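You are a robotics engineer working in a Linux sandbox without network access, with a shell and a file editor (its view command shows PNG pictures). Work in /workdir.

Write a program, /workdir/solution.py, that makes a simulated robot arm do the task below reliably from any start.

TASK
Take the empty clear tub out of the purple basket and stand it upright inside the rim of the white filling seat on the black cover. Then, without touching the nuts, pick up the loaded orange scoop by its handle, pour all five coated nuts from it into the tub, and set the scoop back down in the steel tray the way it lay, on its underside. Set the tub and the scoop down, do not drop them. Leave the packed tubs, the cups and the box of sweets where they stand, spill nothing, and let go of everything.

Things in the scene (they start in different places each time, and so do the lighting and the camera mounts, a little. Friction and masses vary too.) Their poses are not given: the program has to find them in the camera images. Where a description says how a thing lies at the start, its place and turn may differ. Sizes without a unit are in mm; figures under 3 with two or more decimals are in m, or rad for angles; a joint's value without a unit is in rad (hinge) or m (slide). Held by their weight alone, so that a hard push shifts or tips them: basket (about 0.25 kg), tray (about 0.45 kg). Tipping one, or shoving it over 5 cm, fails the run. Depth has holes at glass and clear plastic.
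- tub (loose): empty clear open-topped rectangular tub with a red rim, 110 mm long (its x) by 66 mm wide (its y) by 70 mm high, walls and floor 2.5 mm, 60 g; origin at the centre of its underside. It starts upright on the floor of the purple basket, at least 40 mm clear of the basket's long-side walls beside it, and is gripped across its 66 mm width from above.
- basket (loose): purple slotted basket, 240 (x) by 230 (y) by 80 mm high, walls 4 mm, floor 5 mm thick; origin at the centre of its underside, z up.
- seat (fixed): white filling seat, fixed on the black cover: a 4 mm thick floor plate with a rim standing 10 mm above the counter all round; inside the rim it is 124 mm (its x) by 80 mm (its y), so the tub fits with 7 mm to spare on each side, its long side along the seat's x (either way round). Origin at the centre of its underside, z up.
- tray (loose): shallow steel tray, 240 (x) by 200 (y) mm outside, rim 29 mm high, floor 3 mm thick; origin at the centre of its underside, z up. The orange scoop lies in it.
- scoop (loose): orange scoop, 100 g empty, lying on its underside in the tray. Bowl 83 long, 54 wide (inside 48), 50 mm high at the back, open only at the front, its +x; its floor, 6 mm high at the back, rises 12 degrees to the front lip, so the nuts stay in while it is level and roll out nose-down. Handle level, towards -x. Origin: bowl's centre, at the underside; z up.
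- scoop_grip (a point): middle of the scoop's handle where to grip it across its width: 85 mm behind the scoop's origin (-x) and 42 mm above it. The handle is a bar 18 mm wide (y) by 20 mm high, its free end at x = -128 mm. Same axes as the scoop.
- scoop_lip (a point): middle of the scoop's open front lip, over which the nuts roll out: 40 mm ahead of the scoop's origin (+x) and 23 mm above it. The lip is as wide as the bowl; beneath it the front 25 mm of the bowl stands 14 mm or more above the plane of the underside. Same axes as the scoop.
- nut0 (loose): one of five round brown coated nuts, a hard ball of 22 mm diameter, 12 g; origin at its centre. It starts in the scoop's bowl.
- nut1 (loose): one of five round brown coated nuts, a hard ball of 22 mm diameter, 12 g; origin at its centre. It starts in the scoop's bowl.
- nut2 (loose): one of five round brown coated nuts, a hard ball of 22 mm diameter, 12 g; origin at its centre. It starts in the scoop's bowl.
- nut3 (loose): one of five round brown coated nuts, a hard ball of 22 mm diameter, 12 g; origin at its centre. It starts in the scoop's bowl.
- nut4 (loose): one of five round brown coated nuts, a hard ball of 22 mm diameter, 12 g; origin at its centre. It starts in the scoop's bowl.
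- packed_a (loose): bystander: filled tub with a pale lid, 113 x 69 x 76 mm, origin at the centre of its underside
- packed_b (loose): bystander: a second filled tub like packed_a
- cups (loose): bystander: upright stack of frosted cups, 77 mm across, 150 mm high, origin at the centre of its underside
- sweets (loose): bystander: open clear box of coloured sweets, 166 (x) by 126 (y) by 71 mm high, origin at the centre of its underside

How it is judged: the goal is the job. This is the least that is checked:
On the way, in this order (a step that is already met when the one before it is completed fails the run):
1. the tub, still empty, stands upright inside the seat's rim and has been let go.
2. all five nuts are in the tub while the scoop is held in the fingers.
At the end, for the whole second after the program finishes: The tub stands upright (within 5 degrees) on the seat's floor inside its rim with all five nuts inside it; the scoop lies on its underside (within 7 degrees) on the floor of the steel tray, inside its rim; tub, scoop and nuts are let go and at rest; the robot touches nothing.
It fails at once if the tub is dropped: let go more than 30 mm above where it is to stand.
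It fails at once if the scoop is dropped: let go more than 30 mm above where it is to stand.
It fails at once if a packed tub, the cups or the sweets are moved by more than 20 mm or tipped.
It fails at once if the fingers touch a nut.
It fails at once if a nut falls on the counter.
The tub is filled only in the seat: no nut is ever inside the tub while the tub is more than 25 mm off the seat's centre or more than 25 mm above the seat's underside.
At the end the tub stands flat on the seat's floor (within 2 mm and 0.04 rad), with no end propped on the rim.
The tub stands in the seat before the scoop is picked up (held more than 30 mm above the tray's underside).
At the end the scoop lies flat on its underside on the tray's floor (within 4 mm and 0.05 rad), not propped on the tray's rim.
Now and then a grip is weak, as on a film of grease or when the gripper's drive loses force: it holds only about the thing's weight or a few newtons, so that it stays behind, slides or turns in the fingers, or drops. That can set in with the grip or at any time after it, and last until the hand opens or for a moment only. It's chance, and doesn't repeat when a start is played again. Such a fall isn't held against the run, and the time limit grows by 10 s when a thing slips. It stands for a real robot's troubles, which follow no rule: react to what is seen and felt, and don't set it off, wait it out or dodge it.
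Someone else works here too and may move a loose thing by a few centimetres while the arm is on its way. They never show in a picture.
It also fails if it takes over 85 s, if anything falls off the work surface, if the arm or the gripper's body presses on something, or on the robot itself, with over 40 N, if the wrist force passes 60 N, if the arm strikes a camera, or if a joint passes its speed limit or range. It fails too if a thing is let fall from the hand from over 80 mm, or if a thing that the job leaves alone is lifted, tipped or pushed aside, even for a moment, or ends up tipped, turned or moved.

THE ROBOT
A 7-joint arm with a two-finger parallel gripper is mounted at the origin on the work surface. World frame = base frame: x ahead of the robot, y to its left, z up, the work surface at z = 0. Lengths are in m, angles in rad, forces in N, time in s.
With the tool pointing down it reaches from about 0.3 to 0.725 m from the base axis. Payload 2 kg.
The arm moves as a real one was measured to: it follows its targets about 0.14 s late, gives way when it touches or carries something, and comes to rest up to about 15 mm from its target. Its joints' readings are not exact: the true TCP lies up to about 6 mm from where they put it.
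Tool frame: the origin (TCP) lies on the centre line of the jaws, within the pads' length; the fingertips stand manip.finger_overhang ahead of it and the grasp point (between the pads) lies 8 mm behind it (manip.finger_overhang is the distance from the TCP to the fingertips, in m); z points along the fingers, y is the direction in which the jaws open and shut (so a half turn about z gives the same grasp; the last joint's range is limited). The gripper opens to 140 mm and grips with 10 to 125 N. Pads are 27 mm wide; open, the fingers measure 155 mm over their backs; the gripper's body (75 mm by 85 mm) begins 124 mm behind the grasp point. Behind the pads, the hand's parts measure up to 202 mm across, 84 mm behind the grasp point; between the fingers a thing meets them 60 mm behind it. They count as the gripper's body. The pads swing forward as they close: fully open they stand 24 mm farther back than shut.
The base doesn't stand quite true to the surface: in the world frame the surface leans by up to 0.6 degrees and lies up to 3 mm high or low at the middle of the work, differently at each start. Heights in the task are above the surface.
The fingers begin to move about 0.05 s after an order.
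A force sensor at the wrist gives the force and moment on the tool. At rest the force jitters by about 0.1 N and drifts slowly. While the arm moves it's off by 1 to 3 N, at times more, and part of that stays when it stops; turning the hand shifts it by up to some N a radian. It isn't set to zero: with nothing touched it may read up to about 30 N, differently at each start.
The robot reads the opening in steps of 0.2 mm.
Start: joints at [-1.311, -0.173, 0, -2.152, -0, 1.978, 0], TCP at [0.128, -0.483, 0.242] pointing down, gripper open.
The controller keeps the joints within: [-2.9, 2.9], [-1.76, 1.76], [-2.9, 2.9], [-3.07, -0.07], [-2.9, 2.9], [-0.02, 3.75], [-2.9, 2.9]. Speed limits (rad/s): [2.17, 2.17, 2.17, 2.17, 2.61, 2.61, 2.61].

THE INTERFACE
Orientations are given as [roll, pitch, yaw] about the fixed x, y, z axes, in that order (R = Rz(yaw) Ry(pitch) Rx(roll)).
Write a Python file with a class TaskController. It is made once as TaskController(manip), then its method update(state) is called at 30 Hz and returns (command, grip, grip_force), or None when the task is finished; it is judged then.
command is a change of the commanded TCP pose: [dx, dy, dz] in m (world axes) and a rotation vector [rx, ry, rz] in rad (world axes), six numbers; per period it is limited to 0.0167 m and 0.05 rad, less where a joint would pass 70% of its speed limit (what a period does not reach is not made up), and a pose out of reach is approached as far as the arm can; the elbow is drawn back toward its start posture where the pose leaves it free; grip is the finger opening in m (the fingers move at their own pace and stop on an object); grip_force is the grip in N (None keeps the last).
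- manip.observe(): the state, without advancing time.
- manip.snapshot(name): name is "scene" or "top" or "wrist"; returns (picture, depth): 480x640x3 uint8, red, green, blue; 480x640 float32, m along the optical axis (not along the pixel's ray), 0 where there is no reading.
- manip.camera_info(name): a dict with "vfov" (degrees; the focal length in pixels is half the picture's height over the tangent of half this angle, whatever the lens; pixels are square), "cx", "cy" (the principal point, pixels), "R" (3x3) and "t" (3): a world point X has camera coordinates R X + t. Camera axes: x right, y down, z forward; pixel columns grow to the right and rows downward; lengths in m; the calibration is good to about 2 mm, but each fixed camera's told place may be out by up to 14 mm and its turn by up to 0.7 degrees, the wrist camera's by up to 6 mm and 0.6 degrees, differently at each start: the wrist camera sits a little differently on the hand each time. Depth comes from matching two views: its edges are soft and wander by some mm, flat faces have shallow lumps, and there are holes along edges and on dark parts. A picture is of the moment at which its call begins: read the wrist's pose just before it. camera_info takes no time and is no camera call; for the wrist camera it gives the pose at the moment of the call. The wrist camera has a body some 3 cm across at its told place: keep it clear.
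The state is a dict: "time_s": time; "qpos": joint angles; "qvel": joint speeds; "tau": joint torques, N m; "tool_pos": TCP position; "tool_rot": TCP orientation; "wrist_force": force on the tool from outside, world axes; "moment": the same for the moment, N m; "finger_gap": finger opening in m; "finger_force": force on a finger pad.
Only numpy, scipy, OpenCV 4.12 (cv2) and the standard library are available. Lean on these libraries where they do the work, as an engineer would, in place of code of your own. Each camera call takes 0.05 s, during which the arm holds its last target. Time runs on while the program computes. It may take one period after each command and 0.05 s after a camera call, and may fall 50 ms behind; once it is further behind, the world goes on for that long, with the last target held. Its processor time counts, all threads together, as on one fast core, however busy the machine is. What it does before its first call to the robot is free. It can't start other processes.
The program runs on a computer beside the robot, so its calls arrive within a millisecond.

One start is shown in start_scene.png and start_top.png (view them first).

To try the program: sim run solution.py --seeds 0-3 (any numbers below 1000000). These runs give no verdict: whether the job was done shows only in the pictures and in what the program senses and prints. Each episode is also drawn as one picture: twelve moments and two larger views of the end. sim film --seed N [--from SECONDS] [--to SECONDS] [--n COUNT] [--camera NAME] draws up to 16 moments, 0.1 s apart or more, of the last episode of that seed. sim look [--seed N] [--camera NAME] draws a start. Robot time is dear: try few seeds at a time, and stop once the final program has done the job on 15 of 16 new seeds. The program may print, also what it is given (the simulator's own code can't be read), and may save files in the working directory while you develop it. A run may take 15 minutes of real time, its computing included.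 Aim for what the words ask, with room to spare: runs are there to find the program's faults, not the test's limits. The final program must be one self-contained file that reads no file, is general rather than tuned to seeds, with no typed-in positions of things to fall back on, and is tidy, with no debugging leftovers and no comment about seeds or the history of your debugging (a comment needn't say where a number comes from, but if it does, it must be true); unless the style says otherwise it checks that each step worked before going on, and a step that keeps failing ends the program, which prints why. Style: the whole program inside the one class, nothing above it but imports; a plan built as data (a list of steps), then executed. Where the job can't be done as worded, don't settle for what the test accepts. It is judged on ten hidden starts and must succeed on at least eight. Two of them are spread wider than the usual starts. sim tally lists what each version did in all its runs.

View /workdir/start_scene.png

View /workdir/start_top.png

```bash
cd /workdir; ls -la; sim --help; sim run --help; sim look --help; sim film --help; nproc; python3 -V; python3 -c "import matplotlib"
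```

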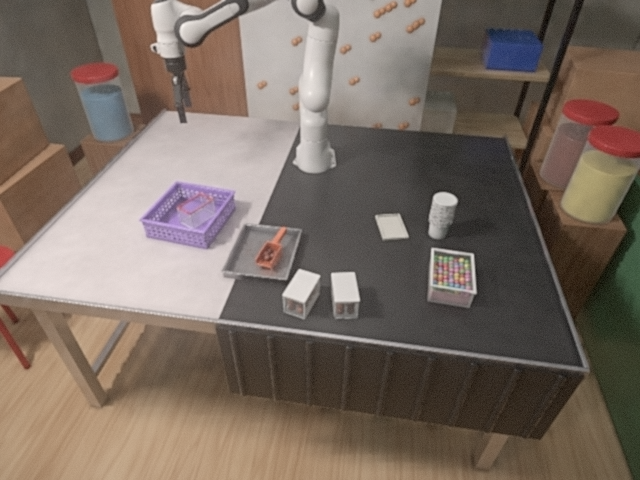

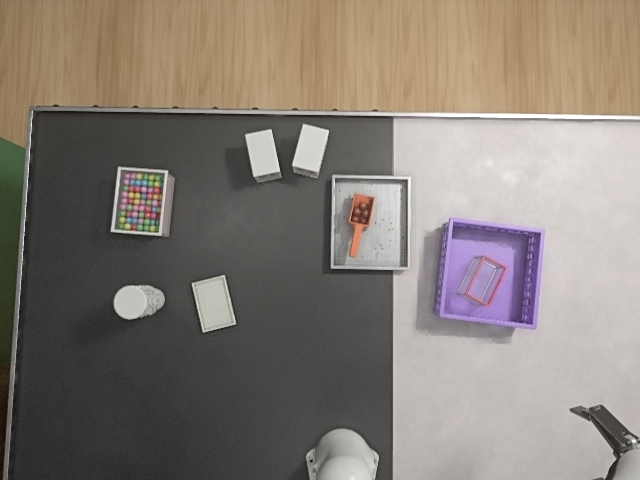

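```text
total 796
drwxr-xr-x  3 agent agent   4096 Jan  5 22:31 .
drwxr-xr-x 23 root  root    4096 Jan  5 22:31 ..
drwxr-xr-x  2 agent agent   4096 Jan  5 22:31 pics
-rw-r--r--  1 agent agent 438951 Jan  1  1970 start_scene.png
-rw-r--r--  1 agent agent 359421 Jan  1  1970 start_top.png
usage: sim [-h] {run,look,film,tally} ...

positional arguments:
  {run,look,film,tally}

options:
  -h, --help            show this help message and exit
usage: sim run [-h] [--seeds SEEDS] [--film] program

positional arguments:
  program

options:
  -h, --help     show this help message and exit
  --seeds SEEDS
  --film
usage: sim look [-h] [--seed SEED] [--camera CAMERA]

options:
  -h, --help       show this help message and exit
  --seed SEED
  --camera CAMERA
usage: sim film [-h] [--seed SEED] [--from START] [--to STOP] [--n N]
                [--camera CAMERA]

options:
  -h, --help       show this help message and exit
  --seed SEED
  --from START
  --to STOP
  --n N
  --camera CAMERA
4
Python 3.13.15
Traceback (most recent call last):
  File "<string>", line 1, in <module>
    import matplotlib
ModuleNotFoundError: No module named 'matplotlib'
```

```bash
cd /workdir; ls -la . pics; sim tally; for s in 1 2 3 4 5 6 7 8 9 10 11 12; do sim look --seed $s --camera top; done; sim look --seed 1 --camera wrist; ls pics
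```

```text
.:
total 796
drwxr-xr-x  3 agent agent   4096 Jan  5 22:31 .
drwxr-xr-x 23 root  root    4096 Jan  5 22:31 ..
drwxr-xr-x  2 agent agent   4096 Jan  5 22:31 pics
-rw-r--r--  1 agent agent 438951 Jan  1  1970 start_scene.png
-rw-r--r--  1 agent agent 359421 Jan  1  1970 start_top.png

pics:
total 8
drwxr-xr-x 2 agent agent 4096 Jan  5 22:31 .
drwxr-xr-x 3 agent agent 4096 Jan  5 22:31 ..
no runs yet
picture: /workdir/pics/look_1.png
picture: /workdir/pics/look_2.png
picture: /workdir/pics/look_3.png
picture: /workdir/pics/look_4.png
picture: /workdir/pics/look_5.png
picture: /workdir/pics/look_6.png
picture: /workdir/pics/look_7.png
picture: /workdir/pics/look_8.png
picture: /workdir/pics/look_9.png
picture: /workdir/pics/look_10.png
picture: /workdir/pics/look_11.png
picture: /workdir/pics/look_12.png
picture: /workdir/pics/look_13.png
look_1.png
look_10.png
look_11.png
look_12.png
look_13.png
look_2.png
look_3.png
look_4.png
look_5.png
look_6.png
look_7.png
look_8.png
look_9.png
```

```bash
cd /workdir; python3 -c "
import cv2,numpy as np
ims=[cv2.imread(f'pics/look_{i}.png') for i in range(1,13)]
print(ims[0].shape)
ims=[i[80:480] for i in ims]
cv2.imwrite('m.png',np.vstack([np.hstack(ims[i:i+3]) for i in range(0,12,3)]))"
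```

View /workdir/m.png

View /workdir/pics/look_13.png

```text
(480, 640, 3)
```

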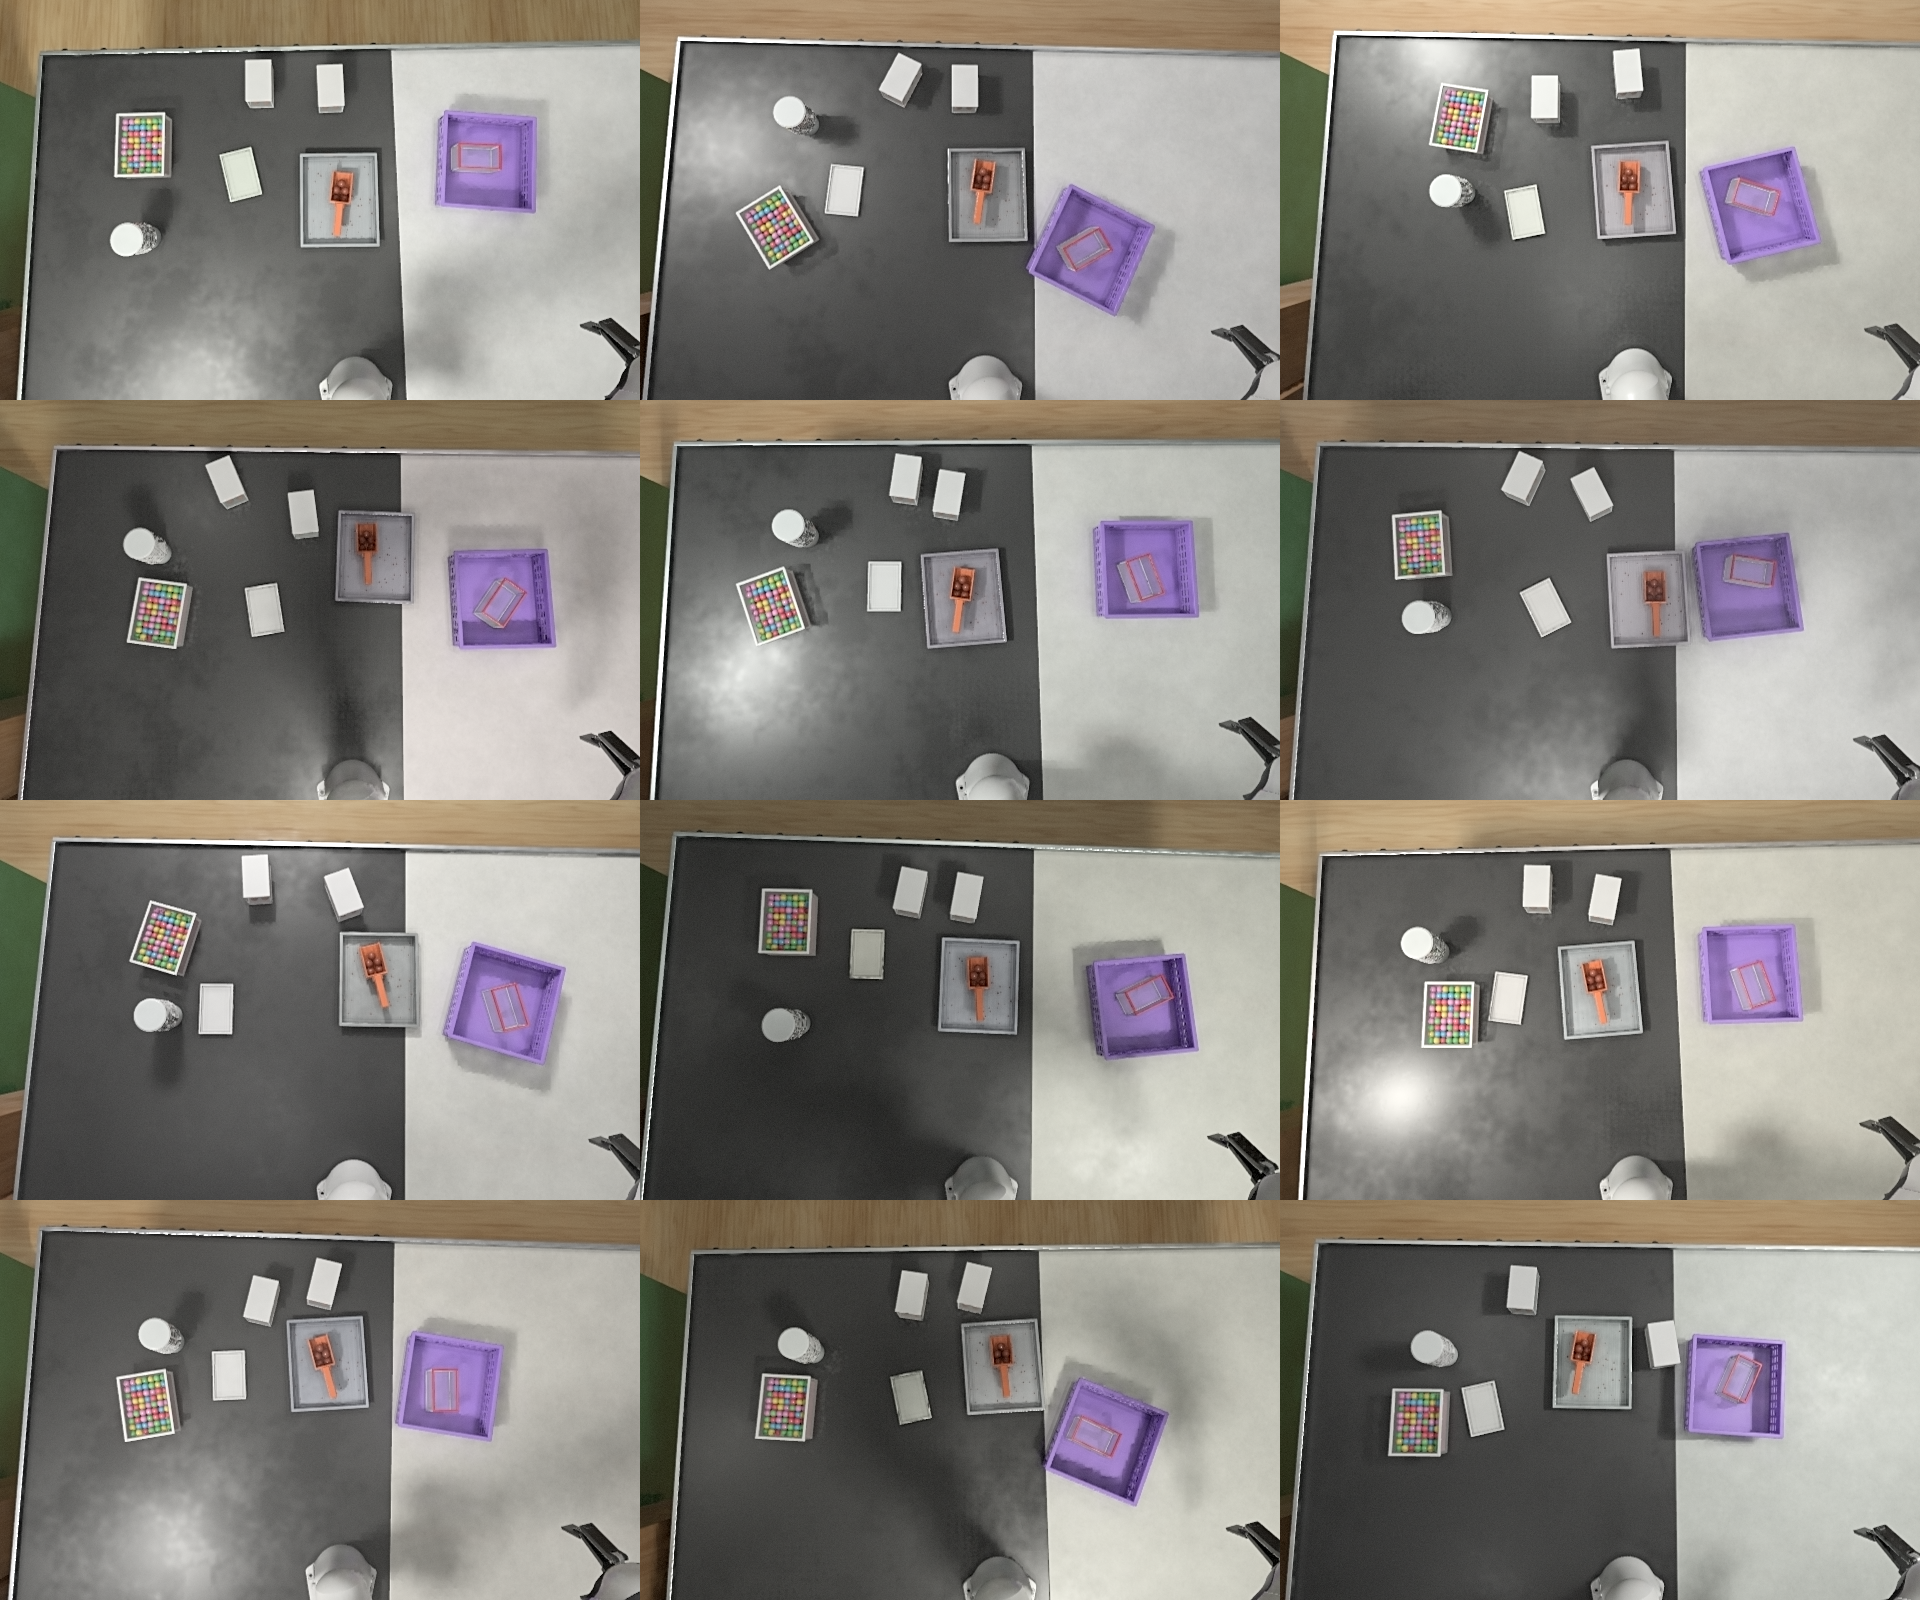

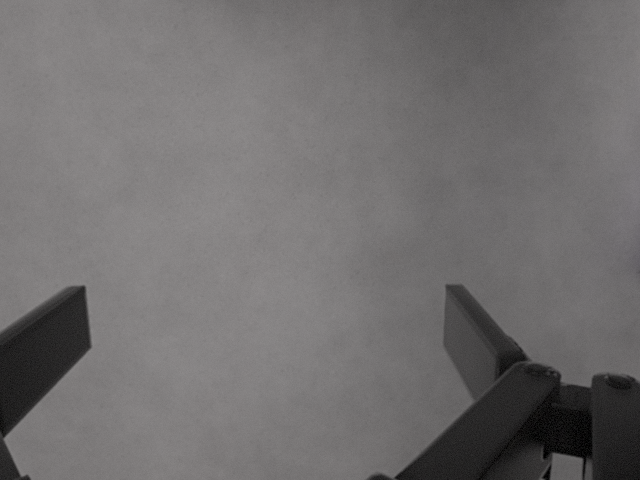

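```bash
cd /workdir; mkdir -p d; cat > probe0.py <<'E'
import numpy as np, pickle, time
class TaskController:
    def __init__(s,m):
        s.m=m
    def update(s,st):
        m=s.m
        out={'st':st}
        for n in ['top','scene','wrist']:
            out[n]=(m.camera_info(n),)+tuple(m.snapshot(n))
        np.set_printoptions(precision=4,suppress=True)
        print(st, m.finger_overhang,[a for a in dir(m) if not a.startswith('_')])
        for n in ['top','scene','wrist']:
            c=out[n][0]; print(n,c,-np.array(c['R']).T@c['t'])
        pickle.dump(out,open('d/p0_%d.pkl'%(time.time()*1000),'wb'))
        return None
E
time sim run probe0.py --seeds 0-1; ls d pics
```

```text
seed 0: ran (1.45 s)
  peaks (forces smoothed over 0.04 s; joint_speed as a share of its limit): {'wrist_N': 0.07, 'joint_speed': 0.0}
  printed:
    {'time_s': 0.0, 'qpos': array([-1.311 , -0.174 ,  0.    , -2.1521, -0.    ,  1.9783,  0.    ]), 'qvel': array([-0.0009, -0.0008, -0.0007, -0.0004,  0.0001,  0.0011, -0.0001]), 'tau': array([ -0.0404, -25.5353,  -0.1752,  23.9015,   0.6389,   2.5688,
            -0.0213]), 'tool_pos': array([ 0.1284, -0.4831,  0.2423]), 'tool_rot': array([ 3.1416, -0.0002, -1.311 ]), 'wrist_force': array([ 2.2982,  4.0627, -6.7825]), 'moment': array([ 0.1348, -0.0155,  0.034 ]), 'finger_force': 0.0, 'finger_gap': 0.13992} 0.011 ['PlanningError', 'camera_info', 'finger_overhang', 'observe', 'snapshot']
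    top {'vfov': 56.56745821886946, 'cx': 316.38548310582695, 'cy': 244.18406840116586, 'R': array([[-0.013 , -0.9999, -0.0042],
           [-0.993 ,  0.0134, -0.117 ],
           [ 0.1171,  0.0027, -0.9931]]), 't': array([0.0903, 0.5744, 1.1371])} [0.4384 0.0796 1.1969]
    scene {'vfov': 56.64104941709333, 'cx': 318.11119373456734, 'cy': 236.95561919998786, 'R': array([[-0.1498,  0.9886,  0.0178],
           [ 0.6389,  0.1105, -0.7613],
           [-0.7545, -0.1027, -0.6482]]), 't': array([-0.0208, -0.3139,  1.9255])} [1.6503 0.253  1.0094]
    wrist {'vfov': 48.48117916242234, 'cx': 317.0507357244518, 'cy': 237.18787721183472, 'R': array([[ 0.9663,  0.2573,  0.0011],
           [ 0.2504, -0.9414,  0.2261],
           [ 0.0593, -0.2182, -0.9741]]), 't': array([-0.0173, -0.5169,  0.3467])} [ 0.1256 -0.4065  0.4546]
seed 1: ran (1.45 s)
  peaks (forces smoothed over 0.04 s; joint_speed as a share of its limit): {'wrist_N': 0.05, 'joint_speed': 0.0}
  printed:
    {'time_s': 0.0, 'qpos': array([-1.311 , -0.174 ,  0.    , -2.1521,  0.    ,  1.9783, -0.    ]), 'qvel': array([-0.0007,  0.0005,  0.0009,  0.0014,  0.0006,  0.0007,  0.0003]), 'tau': array([  0.2095, -25.6383,   0.1174,  23.888 ,   0.6536,   2.5621,
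            -0.0224]), 'tool_pos': array([ 0.1284, -0.4831,  0.2423]), 'tool_rot': array([-3.1416, -0.0002, -1.311 ]), 'wrist_force': array([ 0.5071, -4.1259, -1.7558]), 'moment': array([ 0.012 , -0.0141,  0.0137]), 'finger_force': 0.0, 'finger_gap': 0.13992} 0.011 ['PlanningError', 'camera_info', 'finger_overhang', 'observe', 'snapshot']
    top {'vfov': 56.56745821886946, 'cx': 316.38548310582695, 'cy': 244.18406840116586, 'R': array([[-0.0198, -0.9998, -0.0078],
           [-0.9927,  0.0206, -0.1188],
           [ 0.1189,  0.0054, -0.9929]]), 't': array([0.1183, 0.5594, 1.1509])} [0.4208 0.1005 1.2101]
    scene {'vfov': 56.64104941709333, 'cx': 318.11119373456734, 'cy': 236.95561919998786, 'R': array([[-0.1288,  0.9916,  0.0114],
           [ 0.6277,  0.0904, -0.7732],
           [-0.7677, -0.0925, -0.6341]]), 't': array([-0.0344, -0.3314,  1.9027])} [1.6643 0.2401 0.9507]
    wrist {'vfov': 48.48117916242234, 'cx': 317.0507357244518, 'cy': 237.18787721183472, 'R': array([[ 0.9663,  0.2573,  0.0011],
           [ 0.2504, -0.9414,  0.2261],
           [ 0.0593, -0.2182, -0.9741]]), 't': array([-0.0173, -0.5169,  0.3467])} [ 0.1256 -0.4065  0.4546]
2 run
d:
p0_1799188593063.pkl
p0_1799188593354.pkl

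pics:
look_1.png
look_10.png
look_11.png
look_12.png
look_13.png
look_2.png
look_3.png
look_4.png
look_5.png
look_6.png
look_7.png
look_8.png
look_9.png

real	0m6.884s
user	0m0.023s
sys	0m0.018s
```

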